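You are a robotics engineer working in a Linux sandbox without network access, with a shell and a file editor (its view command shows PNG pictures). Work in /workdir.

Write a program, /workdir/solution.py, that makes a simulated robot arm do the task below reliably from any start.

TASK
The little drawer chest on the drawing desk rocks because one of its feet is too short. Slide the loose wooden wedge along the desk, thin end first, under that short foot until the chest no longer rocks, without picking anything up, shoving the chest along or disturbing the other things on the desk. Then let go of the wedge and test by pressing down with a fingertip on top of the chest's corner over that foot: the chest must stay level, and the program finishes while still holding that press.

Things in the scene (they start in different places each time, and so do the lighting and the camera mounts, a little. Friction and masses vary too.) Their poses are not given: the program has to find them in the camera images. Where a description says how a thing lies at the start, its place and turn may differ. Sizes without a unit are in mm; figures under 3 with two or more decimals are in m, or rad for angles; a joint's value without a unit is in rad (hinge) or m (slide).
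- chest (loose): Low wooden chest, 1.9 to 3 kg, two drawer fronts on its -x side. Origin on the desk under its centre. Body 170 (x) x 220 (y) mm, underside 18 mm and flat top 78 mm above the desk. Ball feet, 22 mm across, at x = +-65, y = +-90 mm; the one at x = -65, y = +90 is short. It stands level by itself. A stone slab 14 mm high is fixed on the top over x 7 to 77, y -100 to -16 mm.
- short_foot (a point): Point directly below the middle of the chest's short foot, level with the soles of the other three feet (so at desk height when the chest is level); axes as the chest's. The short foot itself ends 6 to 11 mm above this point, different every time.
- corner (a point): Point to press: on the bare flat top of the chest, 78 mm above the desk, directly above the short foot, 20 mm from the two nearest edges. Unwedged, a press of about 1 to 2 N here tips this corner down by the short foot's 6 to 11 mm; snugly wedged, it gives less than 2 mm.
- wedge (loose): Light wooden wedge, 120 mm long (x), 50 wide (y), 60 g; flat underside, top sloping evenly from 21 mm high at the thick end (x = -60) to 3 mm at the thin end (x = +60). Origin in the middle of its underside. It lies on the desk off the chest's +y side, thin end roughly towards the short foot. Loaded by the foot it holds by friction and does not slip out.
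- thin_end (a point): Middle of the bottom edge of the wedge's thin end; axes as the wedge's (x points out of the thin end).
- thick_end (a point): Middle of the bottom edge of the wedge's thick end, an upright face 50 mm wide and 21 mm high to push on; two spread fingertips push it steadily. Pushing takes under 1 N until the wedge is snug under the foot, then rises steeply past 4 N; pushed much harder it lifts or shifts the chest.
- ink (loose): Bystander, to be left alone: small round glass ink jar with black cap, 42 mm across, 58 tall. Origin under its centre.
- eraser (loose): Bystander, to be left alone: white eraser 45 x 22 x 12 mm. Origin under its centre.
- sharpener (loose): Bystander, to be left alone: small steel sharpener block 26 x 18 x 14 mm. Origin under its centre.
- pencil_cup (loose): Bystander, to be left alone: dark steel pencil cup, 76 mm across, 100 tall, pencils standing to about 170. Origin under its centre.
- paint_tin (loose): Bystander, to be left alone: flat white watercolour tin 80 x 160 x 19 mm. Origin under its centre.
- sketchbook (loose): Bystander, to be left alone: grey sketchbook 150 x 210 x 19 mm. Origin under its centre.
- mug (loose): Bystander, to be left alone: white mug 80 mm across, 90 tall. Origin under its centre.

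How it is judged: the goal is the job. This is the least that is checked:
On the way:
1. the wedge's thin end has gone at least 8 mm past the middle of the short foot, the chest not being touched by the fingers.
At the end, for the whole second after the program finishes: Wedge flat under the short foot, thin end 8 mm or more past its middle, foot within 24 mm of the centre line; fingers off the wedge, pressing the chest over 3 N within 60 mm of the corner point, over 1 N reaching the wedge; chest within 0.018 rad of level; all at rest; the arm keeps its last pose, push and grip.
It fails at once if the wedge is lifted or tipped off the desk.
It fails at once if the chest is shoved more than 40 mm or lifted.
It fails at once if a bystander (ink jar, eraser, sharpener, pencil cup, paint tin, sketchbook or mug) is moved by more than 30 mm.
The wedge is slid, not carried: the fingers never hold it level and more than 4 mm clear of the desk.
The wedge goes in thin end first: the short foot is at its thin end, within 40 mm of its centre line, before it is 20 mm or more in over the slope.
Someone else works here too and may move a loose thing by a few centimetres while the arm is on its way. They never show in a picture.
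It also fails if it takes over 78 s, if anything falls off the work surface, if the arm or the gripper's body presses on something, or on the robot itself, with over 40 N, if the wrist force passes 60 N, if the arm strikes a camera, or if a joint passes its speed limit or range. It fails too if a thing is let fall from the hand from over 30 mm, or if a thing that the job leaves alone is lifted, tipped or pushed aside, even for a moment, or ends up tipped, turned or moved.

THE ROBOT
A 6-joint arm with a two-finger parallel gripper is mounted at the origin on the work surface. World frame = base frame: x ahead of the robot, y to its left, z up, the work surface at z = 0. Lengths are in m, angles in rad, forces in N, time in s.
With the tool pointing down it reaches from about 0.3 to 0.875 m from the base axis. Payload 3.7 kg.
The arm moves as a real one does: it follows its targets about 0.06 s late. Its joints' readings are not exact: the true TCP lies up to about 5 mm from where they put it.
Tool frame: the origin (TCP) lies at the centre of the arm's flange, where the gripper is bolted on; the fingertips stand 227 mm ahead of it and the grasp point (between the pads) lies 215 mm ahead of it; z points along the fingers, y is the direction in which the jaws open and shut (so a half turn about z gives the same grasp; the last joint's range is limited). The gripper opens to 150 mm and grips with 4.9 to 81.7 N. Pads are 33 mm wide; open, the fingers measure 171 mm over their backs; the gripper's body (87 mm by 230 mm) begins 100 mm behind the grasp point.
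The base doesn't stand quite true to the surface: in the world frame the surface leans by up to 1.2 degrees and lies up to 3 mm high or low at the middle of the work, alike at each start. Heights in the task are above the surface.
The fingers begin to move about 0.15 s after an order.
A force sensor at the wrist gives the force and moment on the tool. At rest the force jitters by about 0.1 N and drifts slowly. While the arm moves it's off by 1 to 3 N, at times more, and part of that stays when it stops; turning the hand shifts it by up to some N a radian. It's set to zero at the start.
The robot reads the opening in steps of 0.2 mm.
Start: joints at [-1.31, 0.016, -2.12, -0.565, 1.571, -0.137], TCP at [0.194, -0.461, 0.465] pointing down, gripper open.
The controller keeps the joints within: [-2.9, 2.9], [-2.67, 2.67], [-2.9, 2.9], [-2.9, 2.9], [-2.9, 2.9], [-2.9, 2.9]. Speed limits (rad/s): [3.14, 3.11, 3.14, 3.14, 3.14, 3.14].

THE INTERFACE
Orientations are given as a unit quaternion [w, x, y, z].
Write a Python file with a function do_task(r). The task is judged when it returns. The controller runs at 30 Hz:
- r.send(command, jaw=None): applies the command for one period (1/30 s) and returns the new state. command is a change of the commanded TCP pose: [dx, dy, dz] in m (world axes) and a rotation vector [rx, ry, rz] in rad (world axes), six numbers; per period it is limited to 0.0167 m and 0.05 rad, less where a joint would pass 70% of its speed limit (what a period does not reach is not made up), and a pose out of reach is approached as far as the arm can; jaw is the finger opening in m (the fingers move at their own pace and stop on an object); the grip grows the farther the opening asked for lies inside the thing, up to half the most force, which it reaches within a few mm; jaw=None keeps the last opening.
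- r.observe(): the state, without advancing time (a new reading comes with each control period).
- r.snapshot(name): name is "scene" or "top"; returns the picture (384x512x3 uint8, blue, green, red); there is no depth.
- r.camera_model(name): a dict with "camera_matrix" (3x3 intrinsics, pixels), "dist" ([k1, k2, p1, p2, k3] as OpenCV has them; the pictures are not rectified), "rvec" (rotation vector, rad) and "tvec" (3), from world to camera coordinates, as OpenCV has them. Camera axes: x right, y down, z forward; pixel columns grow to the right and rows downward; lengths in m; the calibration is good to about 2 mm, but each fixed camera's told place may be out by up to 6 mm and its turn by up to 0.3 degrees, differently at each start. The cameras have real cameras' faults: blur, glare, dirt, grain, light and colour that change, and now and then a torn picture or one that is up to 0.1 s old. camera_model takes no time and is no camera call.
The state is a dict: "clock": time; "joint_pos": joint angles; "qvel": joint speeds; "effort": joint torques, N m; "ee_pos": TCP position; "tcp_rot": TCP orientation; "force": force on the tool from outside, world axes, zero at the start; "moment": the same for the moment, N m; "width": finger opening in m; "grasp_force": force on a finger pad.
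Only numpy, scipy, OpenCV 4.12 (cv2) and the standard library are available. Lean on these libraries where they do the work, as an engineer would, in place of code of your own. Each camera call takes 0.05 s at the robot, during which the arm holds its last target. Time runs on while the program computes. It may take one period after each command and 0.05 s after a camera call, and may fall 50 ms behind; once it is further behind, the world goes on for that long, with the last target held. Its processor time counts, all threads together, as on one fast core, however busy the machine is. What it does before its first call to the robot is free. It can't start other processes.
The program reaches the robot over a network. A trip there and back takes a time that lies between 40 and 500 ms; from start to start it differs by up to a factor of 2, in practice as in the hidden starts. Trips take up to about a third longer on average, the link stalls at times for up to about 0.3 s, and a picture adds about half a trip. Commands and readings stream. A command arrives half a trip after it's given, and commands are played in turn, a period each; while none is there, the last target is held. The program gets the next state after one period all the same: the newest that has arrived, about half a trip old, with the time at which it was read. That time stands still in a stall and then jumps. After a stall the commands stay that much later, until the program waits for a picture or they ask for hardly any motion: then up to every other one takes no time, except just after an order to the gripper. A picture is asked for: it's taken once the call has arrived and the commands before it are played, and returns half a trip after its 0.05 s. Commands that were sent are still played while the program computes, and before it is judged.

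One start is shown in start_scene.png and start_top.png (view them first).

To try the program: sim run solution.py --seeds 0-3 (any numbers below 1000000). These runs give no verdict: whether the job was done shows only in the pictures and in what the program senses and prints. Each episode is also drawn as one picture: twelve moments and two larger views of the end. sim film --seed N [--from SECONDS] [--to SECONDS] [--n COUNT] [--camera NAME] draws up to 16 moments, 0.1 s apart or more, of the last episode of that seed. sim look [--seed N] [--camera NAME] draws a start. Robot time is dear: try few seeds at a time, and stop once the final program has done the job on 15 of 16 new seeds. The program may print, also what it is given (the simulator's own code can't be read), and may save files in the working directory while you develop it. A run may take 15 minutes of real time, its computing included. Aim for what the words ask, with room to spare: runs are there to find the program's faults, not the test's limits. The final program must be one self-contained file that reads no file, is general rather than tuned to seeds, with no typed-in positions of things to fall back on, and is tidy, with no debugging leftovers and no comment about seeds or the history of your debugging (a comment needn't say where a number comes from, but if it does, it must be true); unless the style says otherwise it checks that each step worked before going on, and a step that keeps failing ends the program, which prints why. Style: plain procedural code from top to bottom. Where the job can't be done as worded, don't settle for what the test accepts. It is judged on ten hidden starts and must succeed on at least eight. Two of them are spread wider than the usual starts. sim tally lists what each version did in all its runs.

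View /workdir/start_scene.png

View /workdir/start_top.png

```bash
cd /workdir; ls -la; sim --help; sim run --help; sim look --help; sim film --help; nproc; python3 -V; python3 -c "import matplotlib"
```

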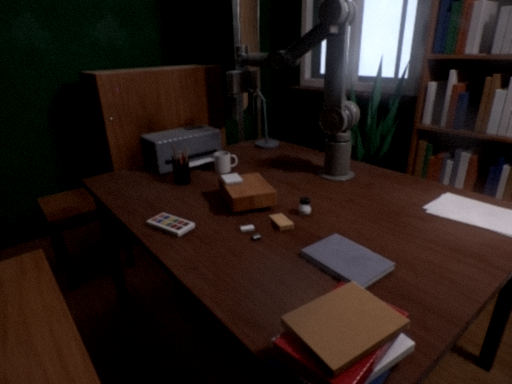

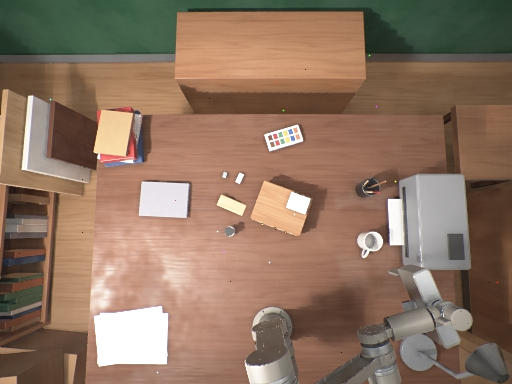

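```text
total 488
drwxr-xr-x  3 agent agent   4096 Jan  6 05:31 .
drwxr-xr-x 23 root  root    4096 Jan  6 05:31 ..
drwxr-xr-x  2 agent agent   4096 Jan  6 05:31 pics
-rw-r--r--  1 agent agent 253118 Jan  1  1970 start_scene.png
-rw-r--r--  1 agent agent 231782 Jan  1  1970 start_top.png
usage: sim [-h] {run,look,film,tally} ...

positional arguments:
  {run,look,film,tally}

options:
  -h, --help            show this help message and exit
usage: sim run [-h] [--seeds SEEDS] [--film] program

positional arguments:
  program

options:
  -h, --help     show this help message and exit
  --seeds SEEDS
  --film
usage: sim look [-h] [--seed SEED] [--camera CAMERA]

options:
  -h, --help       show this help message and exit
  --seed SEED
  --camera CAMERA
usage: sim film [-h] [--seed SEED] [--from START] [--to STOP] [--n N]
                [--camera CAMERA]

options:
  -h, --help       show this help message and exit
  --seed SEED
  --from START
  --to STOP
  --n N
  --camera CAMERA
4
Python 3.13.15
Traceback (most recent call last):
  File "<string>", line 1, in <module>
    import matplotlib
ModuleNotFoundError: No module named 'matplotlib'
```

```bash
cd /workdir; mkdir -p d; cat > grab.py <<'E'
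import numpy as np, cv2, pickle, time, os
def do_task(r):
    s=r.observe(); print(s)
    cams={n:r.camera_model(n) for n in("top","scene")}
    print(cams)
    ims={n:[] for n in cams}
    for i in range(4):
        for n in cams:
            ims[n].append(r.snapshot(n)); print(r.observe()["clock"],end=" ")
    k=len(os.listdir("d"))
    pickle.dump((cams,ims),open(f"d/g{k}_{int(time.time()*1000)%100000}.pkl","wb"))
E
sim run grab.py --seeds 0-3; ls d pics; sim look --seed 5; sim tally
```

```text
seed 0: ran (5.13 s)
  peaks (forces smoothed over 0.04 s; joint_speed as a share of its limit): {'wrist_N': 0.03, 'joint_speed': 0.0}
  printed:
    {'clock': 0.0, 'joint_pos': array([-1.30980787,  0.01639024, -2.11959657, -0.56426546,  1.57080756,
           -0.13683954]), 'qvel': array([ 0.00066527, -0.0004354 , -0.00115622,  0.00044167, -0.0005124 ,
           -0.00011426]), 'effort': array([-3.45711370e-01, -1.70261084e+01,  1.83253250e+01, -4.78467225e+00,
           -2.45692840e-02,  3.25848493e-03]), 'ee_pos': array([ 0.19372132, -0.46098459,  0.46509037]), 'tcp_rot': array([-3.10335383e-04,  8.32891524e-01, -5.53436080e-01, -3.42982924e-04]), 'force': array([0., 0., 0.]), 'moment': array([-4.00450541e-05, -5.63446704e-04,  3.40834771e-04]), 'grasp_force': 0.0, 'width': 0.15002100000000002}
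    {'top': {'camera_matrix': array([[313.576,   0.   , 259.348],
           [  0.   , 313.208, 194.332],
           [  0.   ,   0.   ,   1.   ]]), 'dist': array([-5.293e-02,  5.821e-02,  7.000e-05,  2.400e-04, -1.911e-02]), 'rvec': array([ 2.1302907 , -2.14722506,  0.1541228 ]), 'tvec': array([0.05204198, 0.57623567, 1.31301503])}, 'scene': {'camera_matrix': array([[343.84,   0.  , 256.3 ],
           [  0.  , 343.68, 191.82],
           [  0.  ,   0.  ,   1.  ]]), 'dist': array([-0.028 ,  0.0185,  0.    ,  0.    ,  0.    ]), 'rvec': array([ 0.76861881,  2.29445295, -1.41840687]), 'tvec': array([ 0.40653619, -0.11623771,  1.61093442])}}
    0.325 0.825 1.2917 1.7417 2.225 2.675 3.2083 3.6917 
seed 1: ran (3.59 s)
  peaks (forces smoothed over 0.04 s; joint_speed as a share of its limit): {'wrist_N': 0.03, 'joint_speed': 0.0}
  printed:
    {'clock': 0.0, 'joint_pos': array([-1.30978929,  0.01640726, -2.11962247, -0.56428395,  1.57081281,
           -0.13679042]), 'qvel': array([-5.47073573e-05,  7.21347904e-05, -1.00265787e-03,  8.31657433e-04,
            1.49106491e-03,  7.94182336e-04]), 'effort': array([-3.43762578e-01, -1.70378927e+01,  1.83297728e+01, -4.78333766e+00,
           -1.46386743e-02,  8.03249206e-03]), 'ee_pos': array([ 0.19372971, -0.46097932,  0.46507321]), 'tcp_rot': array([-3.20376901e-04,  8.32883064e-01, -5.53448802e-01, -3.50416169e-04]), 'force': array([0., 0., 0.]), 'moment': array([0.00653067, 0.00435353, 0.00246083]), 'grasp_force': 0.0, 'width': 0.15002100000000002}
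    {'top': {'camera_matrix': array([[313.576,   0.   , 259.348],
           [  0.   , 313.208, 194.332],
           [  0.   ,   0.   ,   1.   ]]), 'dist': array([-5.293e-02,  5.821e-02,  7.000e-05,  2.400e-04, -1.911e-02]), 'rvec': array([ 2.11003025, -2.15478481,  0.15668982]), 'tvec': array([0.07504281, 0.57085268, 1.33170042])}, 'scene': {'camera_matrix': array([[343.84,   0.  , 256.3 ],
           [  0.  , 343.68, 191.82],
           [  0.  ,   0.  ,   1.  ]]), 'dist': array([-0.028 ,  0.0185,  0.    ,  0.    ,  0.    ]), 'rvec': array([ 0.78355265,  2.26897847, -1.42766701]), 'tvec': array([ 0.39686675, -0.123556  ,  1.58880867])}}
    0.2 0.4917 0.8083 1.0833 1.375 1.6583 1.925 2.2167 
seed 2: ran (4.74 s)
  peaks (forces smoothed over 0.04 s; joint_speed as a share of its limit): {'wrist_N': 0.03, 'joint_speed': 0.0}
  printed:
    {'clock': 0.0, 'joint_pos': array([-1.30976429,  0.0164079 , -2.11961052, -0.56426719,  1.5707926 ,
           -0.13677552]), 'qvel': array([-0.00018454, -0.0005779 ,  0.00054849,  0.00125064,  0.00098658,
           -0.00087982]), 'effort': array([-3.45679086e-01, -1.70458143e+01,  1.83249738e+01, -4.78485140e+00,
           -2.37538478e-02, -6.80959248e-03]), 'ee_pos': array([ 0.19374077, -0.46097664,  0.46507517]), 'tcp_rot': array([-3.14597855e-04,  8.32885860e-01, -5.53444592e-01, -3.59150817e-04]), 'force': array([0., 0., 0.]), 'moment': array([-0.00010025,  0.00094876,  0.00071546]), 'grasp_force': 0.0, 'width': 0.15002100000000002}
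    {'top': {'camera_matrix': array([[313.576,   0.   , 259.348],
           [  0.   , 313.208, 194.332],
           [  0.   ,   0.   ,   1.   ]]), 'dist': array([-5.293e-02,  5.821e-02,  7.000e-05,  2.400e-04, -1.911e-02]), 'rvec': array([ 2.16223099, -2.1294803 ,  0.18147831]), 'tvec': array([0.04007063, 0.58075657, 1.33868315])}, 'scene': {'camera_matrix': array([[343.84,   0.  , 256.3 ],
           [  0.  , 343.68, 191.82],
           [  0.  ,   0.  ,   1.  ]]), 'dist': array([-0.028 ,  0.0185,  0.    ,  0.    ,  0.    ]), 'rvec': array([ 0.80153775,  2.28830578, -1.44937106]), 'tvec': array([ 0.42707919, -0.132075  ,  1.61785111])}}
    0.3 0.7333 1.1917 1.6167 2.05 2.4583 2.9 3.3167 
seed 3: ran (4.53 s)
  peaks (forces smoothed over 0.04 s; joint_speed as a share of its limit): {'wrist_N': 0.03, 'joint_speed': 0.0}
  printed:
    {'clock': 0.0, 'joint_pos': array([-1.30978231,  0.01640455, -2.11962907, -0.5642693 ,  1.57083781,
           -0.1368002 ]), 'qvel': array([-3.56002109e-04,  4.08799743e-04,  3.51901853e-07,  1.45788616e-03,
            1.50044404e-04, -6.35322172e-04]), 'effort': array([-3.53200630e-01, -1.70591233e+01,  1.83229492e+01, -4.77476924e+00,
           -1.95131345e-02, -1.62492949e-03]), 'ee_pos': array([ 0.19373343, -0.460975  ,  0.46506821]), 'tcp_rot': array([-3.35883742e-04,  8.32887698e-01, -5.53441820e-01, -3.49093897e-04]), 'force': array([0., 0., 0.]), 'moment': array([-0.00514123,  0.00080526,  0.00391929]), 'grasp_force': 0.0, 'width': 0.15002100000000002}
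    {'top': {'camera_matrix': array([[313.576,   0.   , 259.348],
           [  0.   , 313.208, 194.332],
           [  0.   ,   0.   ,   1.   ]]), 'dist': array([-5.293e-02,  5.821e-02,  7.000e-05,  2.400e-04, -1.911e-02]), 'rvec': array([ 2.17058224, -2.12229928,  0.12162918]), 'tvec': array([0.06035046, 0.55859685, 1.35121903])}, 'scene': {'camera_matrix': array([[343.84,   0.  , 256.3 ],
           [  0.  , 343.68, 191.82],
           [  0.  ,   0.  ,   1.  ]]), 'dist': array([-0.028 ,  0.0185,  0.    ,  0.    ,  0.    ]), 'rvec': array([ 0.78816994,  2.28668687, -1.43463314]), 'tvec': array([ 0.42577011, -0.12434909,  1.60956647])}}
    0.275 0.6833 1.1333 1.4917 1.9083 2.3167 2.7 3.125 
4 run
d:
g0_31072.pkl
g1_31244.pkl
g2_31413.pkl
g3_31511.pkl

pics:
picture: /workdir/pics/look_1.png
version 1, grab.py: 4 runs, on seeds 0-3; peak wrist force 0 N, highest fall 0 mm, largest shift of a thing to be left alone 0 mm
The program as it stands hasn't run.
```

```bash
cd /workdir; cat > v.py <<'E'
import pickle,glob,cv2,numpy as np
rows=[];full=[]
for f in sorted(glob.glob('d/g*')):
    c,i=pickle.load(open(f,'rb'))
    for n in c:
        R=cv2.Rodrigues(c[n]['rvec'])[0]; print(n,-R.T@c[n]['tvec'])
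    t=np.median(i['top'],0).astype('u1'); s=np.median(i['scene'],0).astype('u1')
    full.append(np.hstack([t,s]))
    rows.append(np.hstack([cv2.resize(i['top'][0][130:280,170:370],None,fx=4,fy=4,interpolation=cv2.INTER_CUBIC),cv2.resize(i['scene'][0][130:280,150:350],None,fx=4,fy=4,interpolation=cv2.INTER_CUBIC)]))
cv2.imwrite('a.png',np.vstack(rows[:2]));cv2.imwrite('b.png',np.vstack(rows[2:]));cv2.imwrite('c.png',np.vstack(full))
E
python3 v.py
```

View /workdir/a.png

View /workdir/b.png

View /workdir/c.png

View /workdir/pics/look_1.png

```text
top [0.37779497 0.04793155 1.41295401]
scene [1.24370465 0.93677946 0.60256958]
top [0.35344643 0.04783748 1.40631341]
scene [1.22840631 0.92490037 0.57676644]
top [0.36478142 0.06473901 1.41198435]
scene [1.24450133 0.95223187 0.60145952]
top [0.37131284 0.03747023 1.38545558]
scene [1.2249517  0.94593749 0.6152952 ]
```

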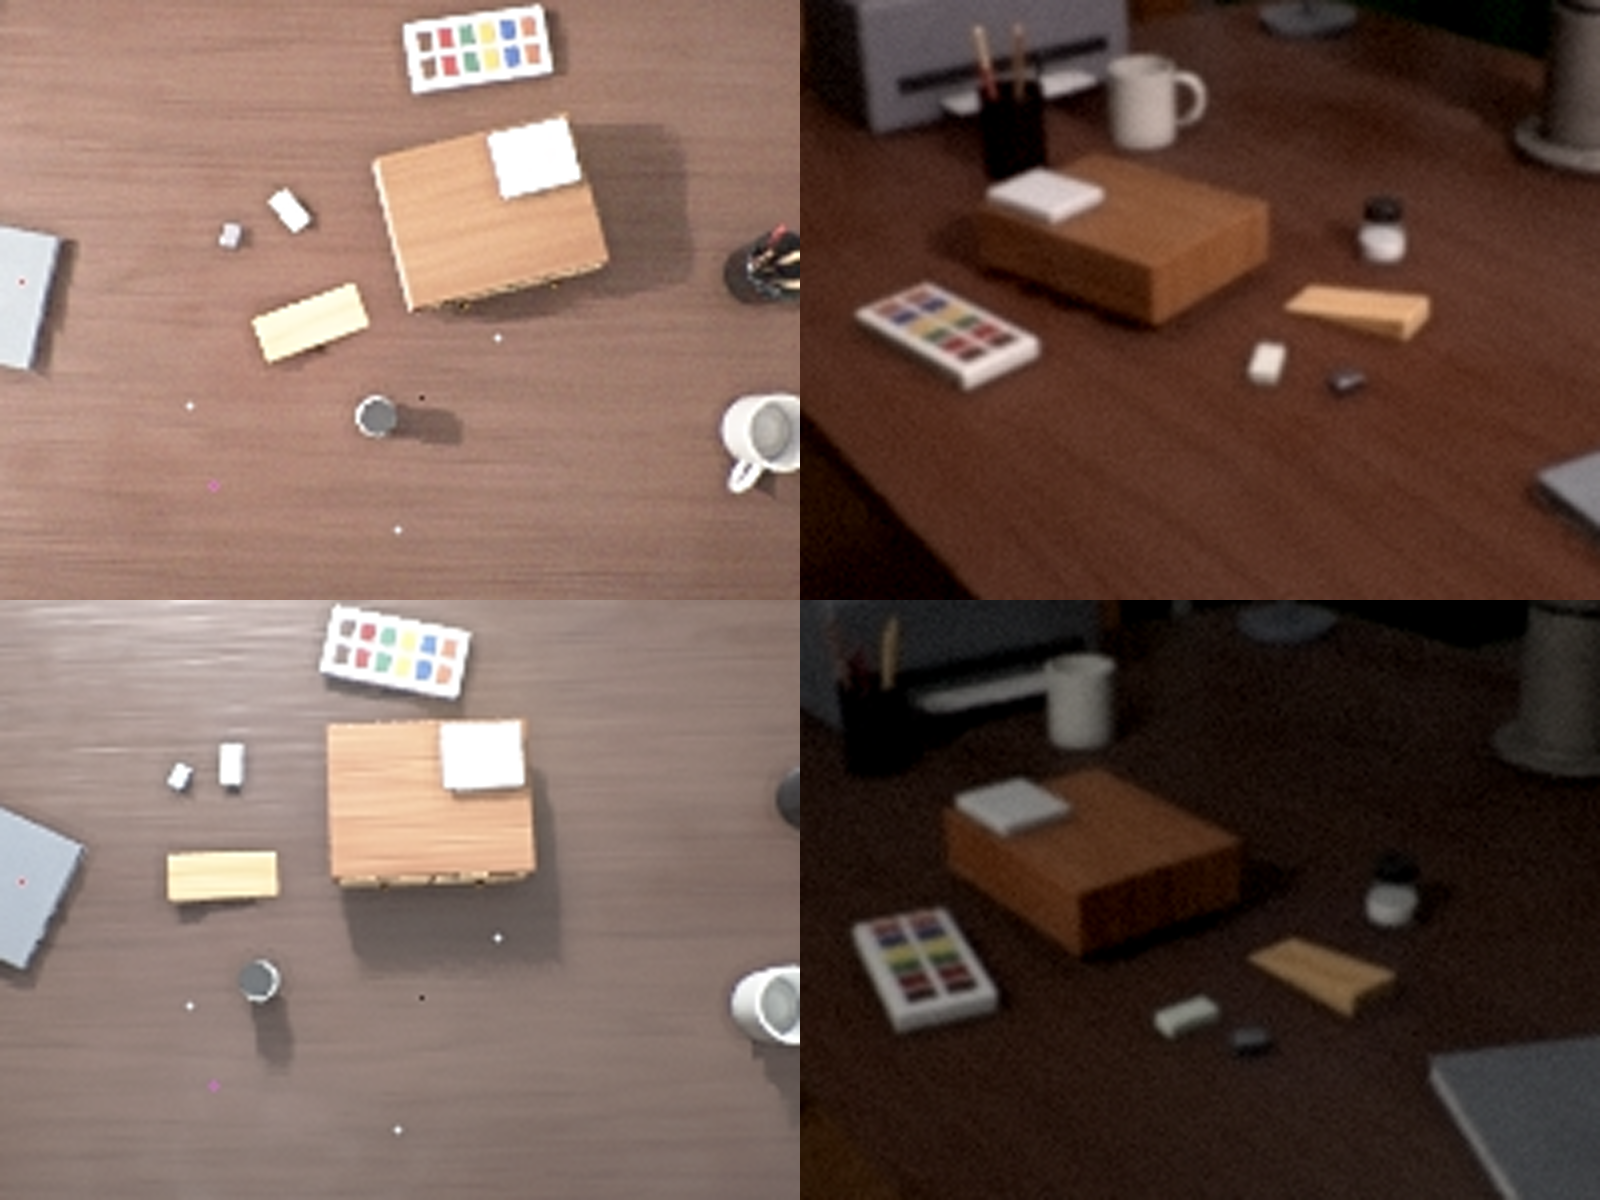

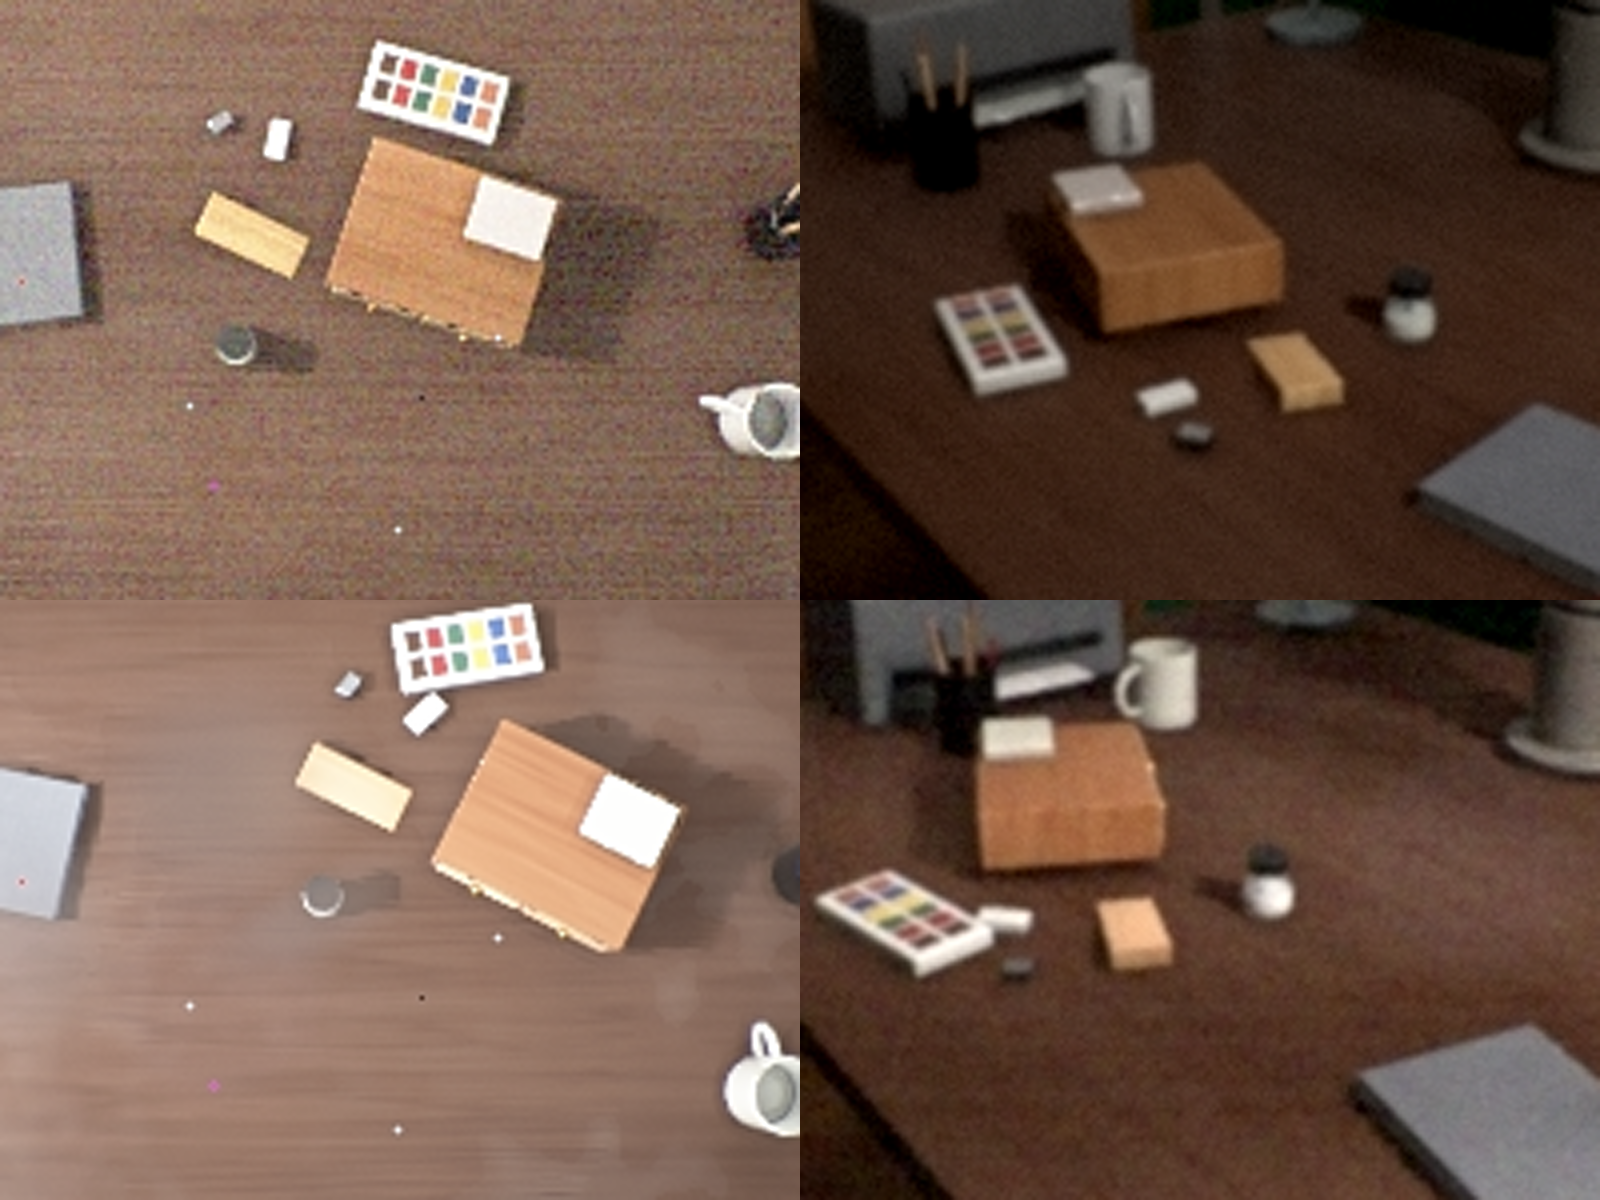

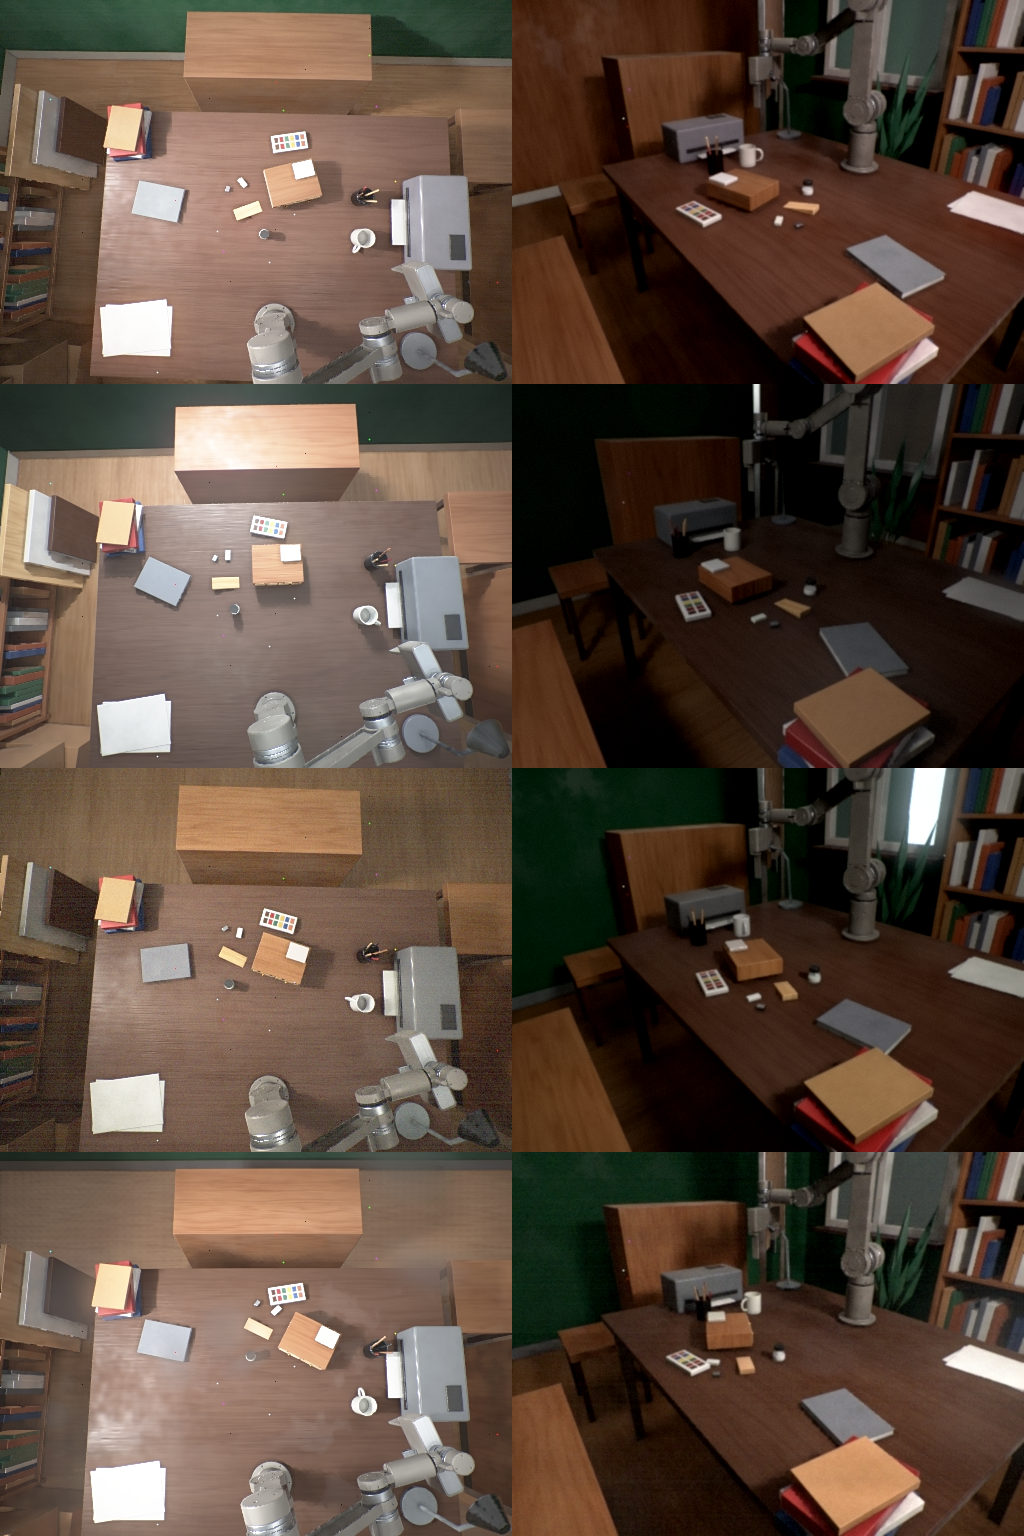

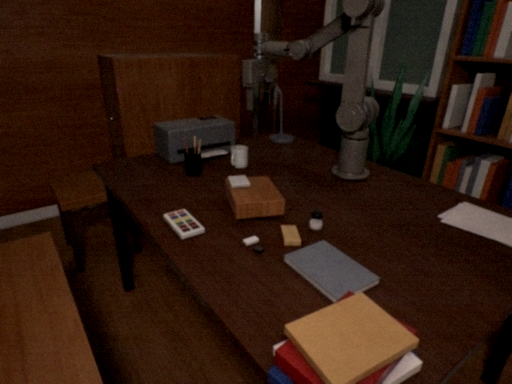

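```bash
cd /workdir; mkdir -p L; time for s in $(seq 10 57); do p=$(sim look --seed $s --camera top | awk '{print $2}'); mv $p L/t$s.png; done; python3 -c "
import cv2,numpy as np
ims=[cv2.imread(f'L/t{s}.png') for s in range(10,58)];print(ims[0].shape)
ims=[i[110:280,150:390] for i in ims]
cv2.imwrite('a.png',np.vstack([np.hstack(ims[k*8:k*8+8]) for k in range(6)]))"; sim tally
```

View /workdir/a.png

```text
(384, 512, 3)
version 1, grab.py: 4 runs, on seeds 0-3; peak wrist force 0 N, highest fall 0 mm, largest shift of a thing to be left alone 0 mm
The program as it stands hasn't run.

real	1m4.450s
user	0m1.240s
sys	0m0.330s
```

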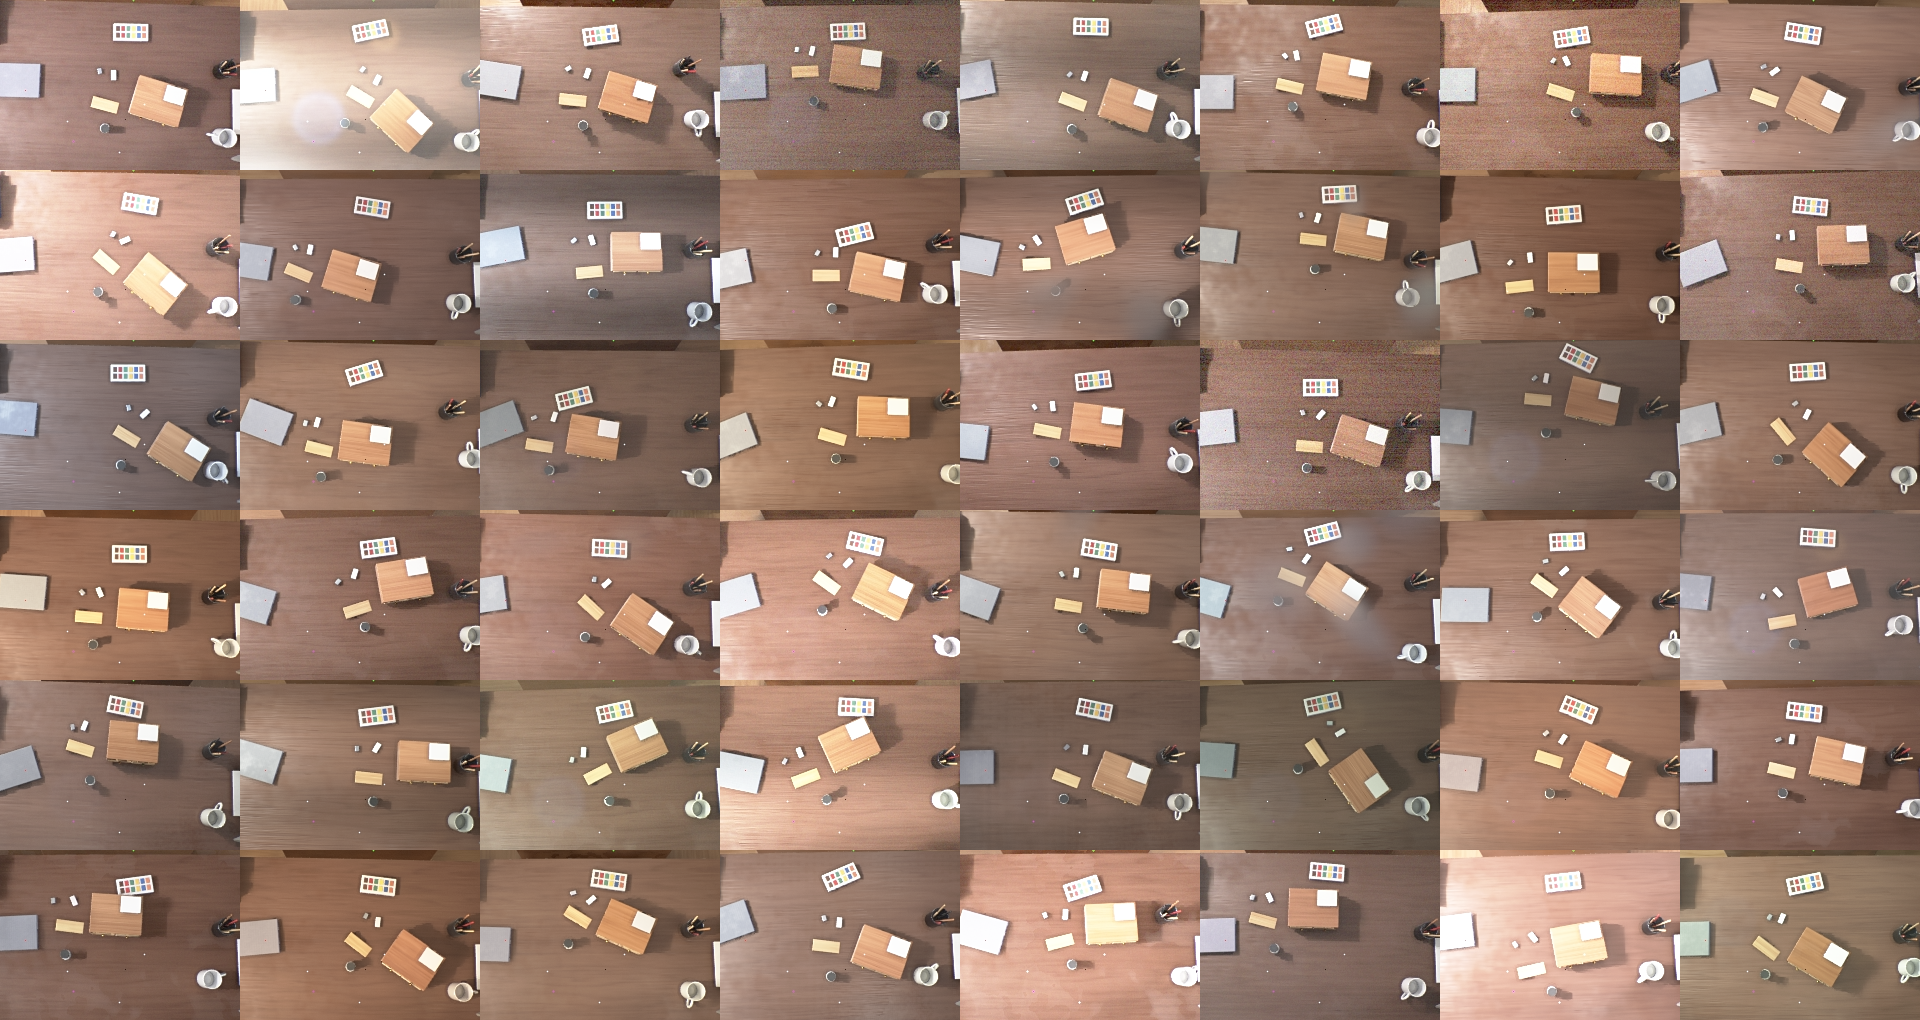

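```bash
cd /workdir; cat > vis.py <<'E'
import cv2
import numpy as np
from scipy.optimize import least_squares

# Outlines in the things' own frames, counter-clockwise seen from above.
CHEST_TOP = np.array([[-.085, -.11, .078], [.085, -.11, .078], [.085, .11, .078], [-.085, .11, .078]])
SLAB_TOP = np.array([[.007, -.1, .092], [.077, -.1, .092], [.077, -.016, .092], [.007, -.016, .092]])
WEDGE_TOP = np.array([[-.06, -.025, .021], [.06, -.025, .003], [.06, .025, .003], [-.06, .025, .021]])
FOOT = np.array([-.065, .09])

# Blue, green, red weights under which a thing is lighter than what surrounds it.
WOOD = np.array([-.6, .5, .7], np.float32)
STONE = np.array([1., 0., 0.], np.float32)
PALE = np.array([0., .7, .3], np.float32)
CHEST = [(CHEST_TOP, WOOD), (SLAB_TOP, STONE)]
WEDGE = [(WEDGE_TOP, PALE)]


def heading(angle):
    return np.array([np.cos(angle), np.sin(angle)])


def wrap(angle):
    return (angle + np.pi) % (2 * np.pi) - np.pi


def to_world(pose, points):
    """Points (x, y or x, y, z) of a thing at pose (x, y, yaw), in the world."""
    out = np.array(points, float)
    c, s = heading(pose[2])
    out[..., :2] = out[..., :2] @ np.array([[c, s], [-s, c]]) + pose[:2]
    return out


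def to_local(pose, point):
    c, s = heading(pose[2])
    return (np.asarray(point)[..., :2] - pose[:2]) @ np.array([[c, -s], [s, c]])


def sample(picture, cam, points):
    """Colours of the picture at a 2D array of world points."""
    pixels, _ = cv2.projectPoints(points.reshape(-1, 3), cam["rvec"], cam["tvec"], cam["camera_matrix"], cam["dist"])
    pixels = pixels.reshape(*points.shape[:2], 2).astype(np.float32)
    return cv2.remap(picture, pixels, None, cv2.INTER_CUBIC, borderMode=cv2.BORDER_REPLICATE)


def search(picture, cam, model, centre, radius, yaws):
    """Coarse pose within radius of centre at which all the model's sides show contrast."""
    cell = .003
    n = int((radius + np.abs(model[0][0][:, :2]).max() * 1.3 + .01) / cell)
    m = int(radius / cell)
    axis = np.arange(-n, n + 1) * cell
    views = []
    for outline, weights in model:
        grid = np.stack([*np.meshgrid(axis + centre[0], axis + centre[1]), np.full((2 * n + 1,) * 2, outline[:, 2].mean())], -1)
        views.append(cv2.GaussianBlur(sample(picture @ weights, cam, grid), (0, 0), 1.))
    best_score, best_pose = -np.inf, None
    for yaw in yaws:
        turn = cv2.getRotationMatrix2D((n, n), np.degrees(yaw), 1.)
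        score = 0.
        for (outline, _), view in zip(model, views):
            view = cv2.warpAffine(view, turn, view.shape, borderMode=cv2.BORDER_REPLICATE)
            (x0, y0), (x1, y1) = np.rint(outline[[0, 2], :2] / cell).astype(int)
            gx = cv2.blur(cv2.Sobel(view, cv2.CV_32F, 1, 0, scale=.25), (1, (y1 - y0) | 1))
            gy = cv2.blur(cv2.Sobel(view, cv2.CV_32F, 0, 1, scale=.25), ((x1 - x0) | 1, 1))
            xm, ym = (x0 + x1) // 2, (y0 + y1) // 2
            for g, sign, x, y in (gx, 1, x0, ym), (gx, -1, x1, ym), (gy, 1, xm, y0), (gy, -1, xm, y1):
                side = sign * g[n + y - m:n + y + m + 1, n + x - m:n + x + m + 1]
                score = score + np.log(np.clip(side, 0, 60) + 3)
        _, top, _, (i, j) = cv2.minMaxLoc(score)
        if top > best_score:
            best_score = top
            best_pose = np.r_[to_world(np.r_[centre, yaw], [(i - m) * cell, (j - m) * cell]), yaw]
    return best_pose


def refine(picture, cam, model, pose):
    """Fit the model's sides to the picture's edges; returns the pose and the share of the outline seen."""
    across = np.arange(-10, 11) * .001
    for _ in range(3):
        found, normals, anchors, strengths = [], [], [], []
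        for outline, weights in model:
            grey = picture @ weights
            for a, b in zip(outline, np.roll(outline, -1, 0)):
                length = np.linalg.norm((b - a)[:2])
                normal = np.array([b[1] - a[1], a[0] - b[0], 0]) / length
                pieces = int(length / .012)
                margin = .005 / length
                points = a + np.linspace(margin, 1 - margin, 4 * pieces)[:, None] * (b - a)
                profile = sample(grey, cam, to_world(pose, points[:, None] + across[:, None] * normal))
                profile = profile.reshape(pieces, 4, -1).mean(1)
                drop = profile[:, :-4] - profile[:, 4:]
                strength = drop.max(1)
                peak = np.maximum(drop - .6 * strength[:, None], 0) + 1e-9
                shift = peak @ across[2:-2] / peak.sum(1)
                points = points.reshape(pieces, 4, 3).mean(1)
                anchors.append(points[:, :2])
                found.append(to_world(pose, points + shift[:, None] * normal)[:, :2])
                normals.append(np.tile(normal[:2], (pieces, 1)))
                strengths.append(strength)
        found, normals, anchors, strengths = map(np.concatenate, (found, normals, anchors, strengths))
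        weight = np.clip(strengths / max(.6 * np.percentile(strengths, 60), 6), 0, 1) ** 2
        start = pose

        def misses(p):
            return ((to_local(p, found) - anchors) * normals).sum(1)

        pose = least_squares(lambda p: np.r_[weight * misses(p), (p - start) * [.2, .2, .01]], pose,
                             loss="cauchy", f_scale=.0015, x_scale=[1, 1, 10]).x
    return pose, np.mean((np.abs(misses(pose)) < .003) & (weight > .3))
E
cat > tv.py <<'E'
import pickle,glob,time
from vis import *
cams,_=pickle.load(open(sorted(glob.glob('d/g*'))[0],'rb')); cam=cams['top']
def draw(im,cam,items,k=2,box=(110,280,150,390)):
    o=cv2.resize(np.clip(im,0,255).astype('u1'),None,fx=k,fy=k,interpolation=cv2.INTER_CUBIC)
    for model,p in items:
        for ol,_ in model:
            px=cv2.projectPoints(to_world(p,ol),cam['rvec'],cam['tvec'],cam['camera_matrix'],cam['dist'])[0]
            cv2.polylines(o,[np.int32(((px+.5)*k-.5)*16)],True,(255,0,0),1,cv2.LINE_AA,4)
    return o[box[0]*k:box[1]*k,box[2]*k:box[3]*k]
if __name__=='__main__':
  out=[]
  for s in range(10,58):
    im=cv2.medianBlur(cv2.imread(f'L/t{s}.png'),1).astype('f4');t=time.time()
    c0=search(im,cam,CHEST,(.56,0),.33,np.radians(np.arange(0,360,4)))
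    c,qc=refine(im,cam,CHEST,c0)
    w0=search(im,cam,WEDGE,to_world(c,FOOT+[0,.12]),.09,c[2]-np.pi/2+np.radians(np.arange(-48,49,4)))
    w,qw=refine(im,cam,WEDGE,w0)
    print(s,c.round(3),'%.2f %.2f'%(qc,qw),'foot in wedge',(to_local(w,to_world(c,FOOT))*1000-[60,0]).round(),'rel',np.degrees(wrap(w[2]-c[2]+np.pi/2)).round(),'%.2f'%(time.time()-t))
    out.append(draw(im,cam,[(CHEST,c),(WEDGE,w)],box=(130,260,190,350)))
  cv2.imwrite('a.png',np.vstack([np.hstack(out[k*6:k*6+6]) for k in range(8)]))
E
python3 tv.py
```

View /workdir/a.png

```text
10 [ 0.487 -0.136  6.007] 0.86 1.00 foot in wedge [66.  9.] rel 3.0 0.22
11 [ 0.404 -0.152  5.55 ] 0.75 0.96 foot in wedge [ 42. -48.] rel 13.0 0.22
12 [ 0.504 -0.092  6.009] 0.88 1.00 foot in wedge [ 78. -13.] rel 11.0 0.21
13 [ 0.634 -0.042  6.166] 0.69 1.00 foot in wedge [ 67. -51.] rel 12.0 0.20
14 [ 0.471 -0.179  5.964] 0.72 1.00 foot in wedge [80. -2.] rel -0.0 0.21
15 [ 0.593 -0.075  6.111] 0.88 1.00 foot in wedge [78. 19.] rel -1.0 0.20
16 [ 0.606 -0.209  6.241] 0.70 1.00 foot in wedge [71. 54.] rel -13.0 0.20
17 [ 0.47  -0.043  5.849] 0.66 1.00 foot in wedge [ 70. -11.] rel 7.0 0.20
18 [ 0.433 -0.125  5.605] 0.81 1.00 foot in wedge [75. -4.] rel -1.0 0.21
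19 [0.463 0.063 6.016] 0.83 1.00 foot in wedge [84.  1.] rel -6.0 0.22
20 [ 0.568 -0.126  0.022] 0.82 1.00 foot in wedge [52.  5.] rel 6.0 0.22
21 [ 0.464 -0.135  6.085] 0.74 1.00 foot in wedge [ 59. -52.] rel 13.0 0.22
22 [0.627 0.01  0.305] 0.59 0.93 foot in wedge [87. 10.] rel -13.0 0.22
23 [ 0.638 -0.151  6.104] 0.69 1.00 foot in wedge [ 53. -34.] rel 7.0 0.22
24 [ 0.479 -0.031  0.024] 0.83 1.00 foot in wedge [ 86. -23.] rel 7.0 0.23
25 [ 0.602 -0.156  0.056] 0.81 1.00 foot in wedge [80. 40.] rel -11.0 0.22
26 [ 0.446 -0.224  5.74 ] 0.72 1.00 foot in wedge [71. -9.] rel 2.0 0.21
27 [4.750e-01 4.000e-03 6.174e+00] 0.85 1.00 foot in wedge [52. -5.] rel -6.0 0.22
28 [0.499 0.055 6.151] 0.81 1.00 foot in wedge [85.  4.] rel 0.0 0.22
29 [ 0.59  -0.158  0.026] 0.51 1.00 foot in wedge [62. 48.] rel -16.0 0.22
30 [ 0.555 -0.045  6.181] 0.88 1.00 foot in wedge [ 66. -11.] rel -3.0 0.22
31 [ 0.489 -0.144  5.997] 0.69 1.00 foot in wedge [52. -4.] rel 13.0 0.24
32 [ 0.665 -0.115  6.067] 0.74 1.00 foot in wedge [ 85. -49.] rel 10.0 0.23
33 [ 0.43  -0.122  5.567] 0.60 1.00 foot in wedge [81. 29.] rel -8.0 0.23
34 [ 0.491 -0.071  6.219] 0.89 1.00 foot in wedge [ 84. -19.] rel 1.0 0.23
35 [ 0.626 -0.16   0.178] 0.57 1.00 foot in wedge [71.  6.] rel 10.0 0.22
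36 [ 0.433 -0.154  5.697] 0.68 1.00 foot in wedge [71. 16.] rel -7.0 0.22
37 [ 0.574 -0.159  5.843] 0.70 0.64 foot in wedge [90. 26.] rel -8.0 0.23
38 [ 0.575 -0.16   6.178] 0.77 1.00 foot in wedge [80. 26.] rel -1.0 0.24
39 [ 0.571 -0.045  5.734] 0.61 1.00 foot in wedge [ 51. -42.] rel 12.0 0.23
40 [ 0.504 -0.102  5.633] 0.72 1.00 foot in wedge [ 68. -28.] rel 3.0 0.24
41 [ 0.569 -0.087  0.277] 0.58 1.00 foot in wedge [69. 19.] rel -4.0 0.24
42 [ 0.657 -0.028  6.207] 0.88 1.00 foot in wedge [87.  3.] rel -11.0 0.23
43 [ 0.574 -0.248  6.248] 0.45 1.00 foot in wedge [82. 19.] rel -2.0 0.24
44 [ 0.645 -0.127  0.419] 0.56 1.00 foot in wedge [ 49. -29.] rel 6.0 0.24
45 [ 0.645 -0.007  0.44 ] 0.59 1.00 foot in wedge [81. -5.] rel -3.0 0.25
46 [ 0.501 -0.152  5.933] 0.70 1.00 foot in wedge [75. 17.] rel 1.0 0.23
47 [ 0.49  -0.144  5.336] 0.65 1.00 foot in wedge [61.  9.] rel 1.0 0.23
48 [ 0.54  -0.148  5.874] 0.73 1.00 foot in wedge [ 72. -37.] rel 8.0 0.23
49 [ 0.576 -0.134  6.085] 0.76 1.00 foot in wedge [81. 23.] rel 0.0 0.23
50 [0.644 0.048 6.227] 0.57 1.00 foot in wedge [55. -1.] rel -2.0 0.23
51 [ 0.451 -0.199  5.686] 0.66 1.00 foot in wedge [80. 18.] rel -2.0 0.23
52 [ 0.593 -0.087  5.885] 0.66 1.00 foot in wedge [70. -8.] rel -7.0 0.22
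53 [ 0.485 -0.15   5.944] 0.67 1.00 foot in wedge [ 76. -44.] rel 15.0 0.22
54 [ 0.609 -0.104  0.062] 0.57 1.00 foot in wedge [ 72. -29.] rel 14.0 0.24
55 [ 0.67   0.059 -0.01 ] 0.85 1.00 foot in wedge [79. 14.] rel -12.0 0.22
56 [ 0.517 -0.052  0.206] 0.80 1.00 foot in wedge [72.  3.] rel 3.0 0.22
57 [ 0.461 -0.053  5.773] 0.69 1.00 foot in wedge [66. 30.] rel -6.0 0.22
```

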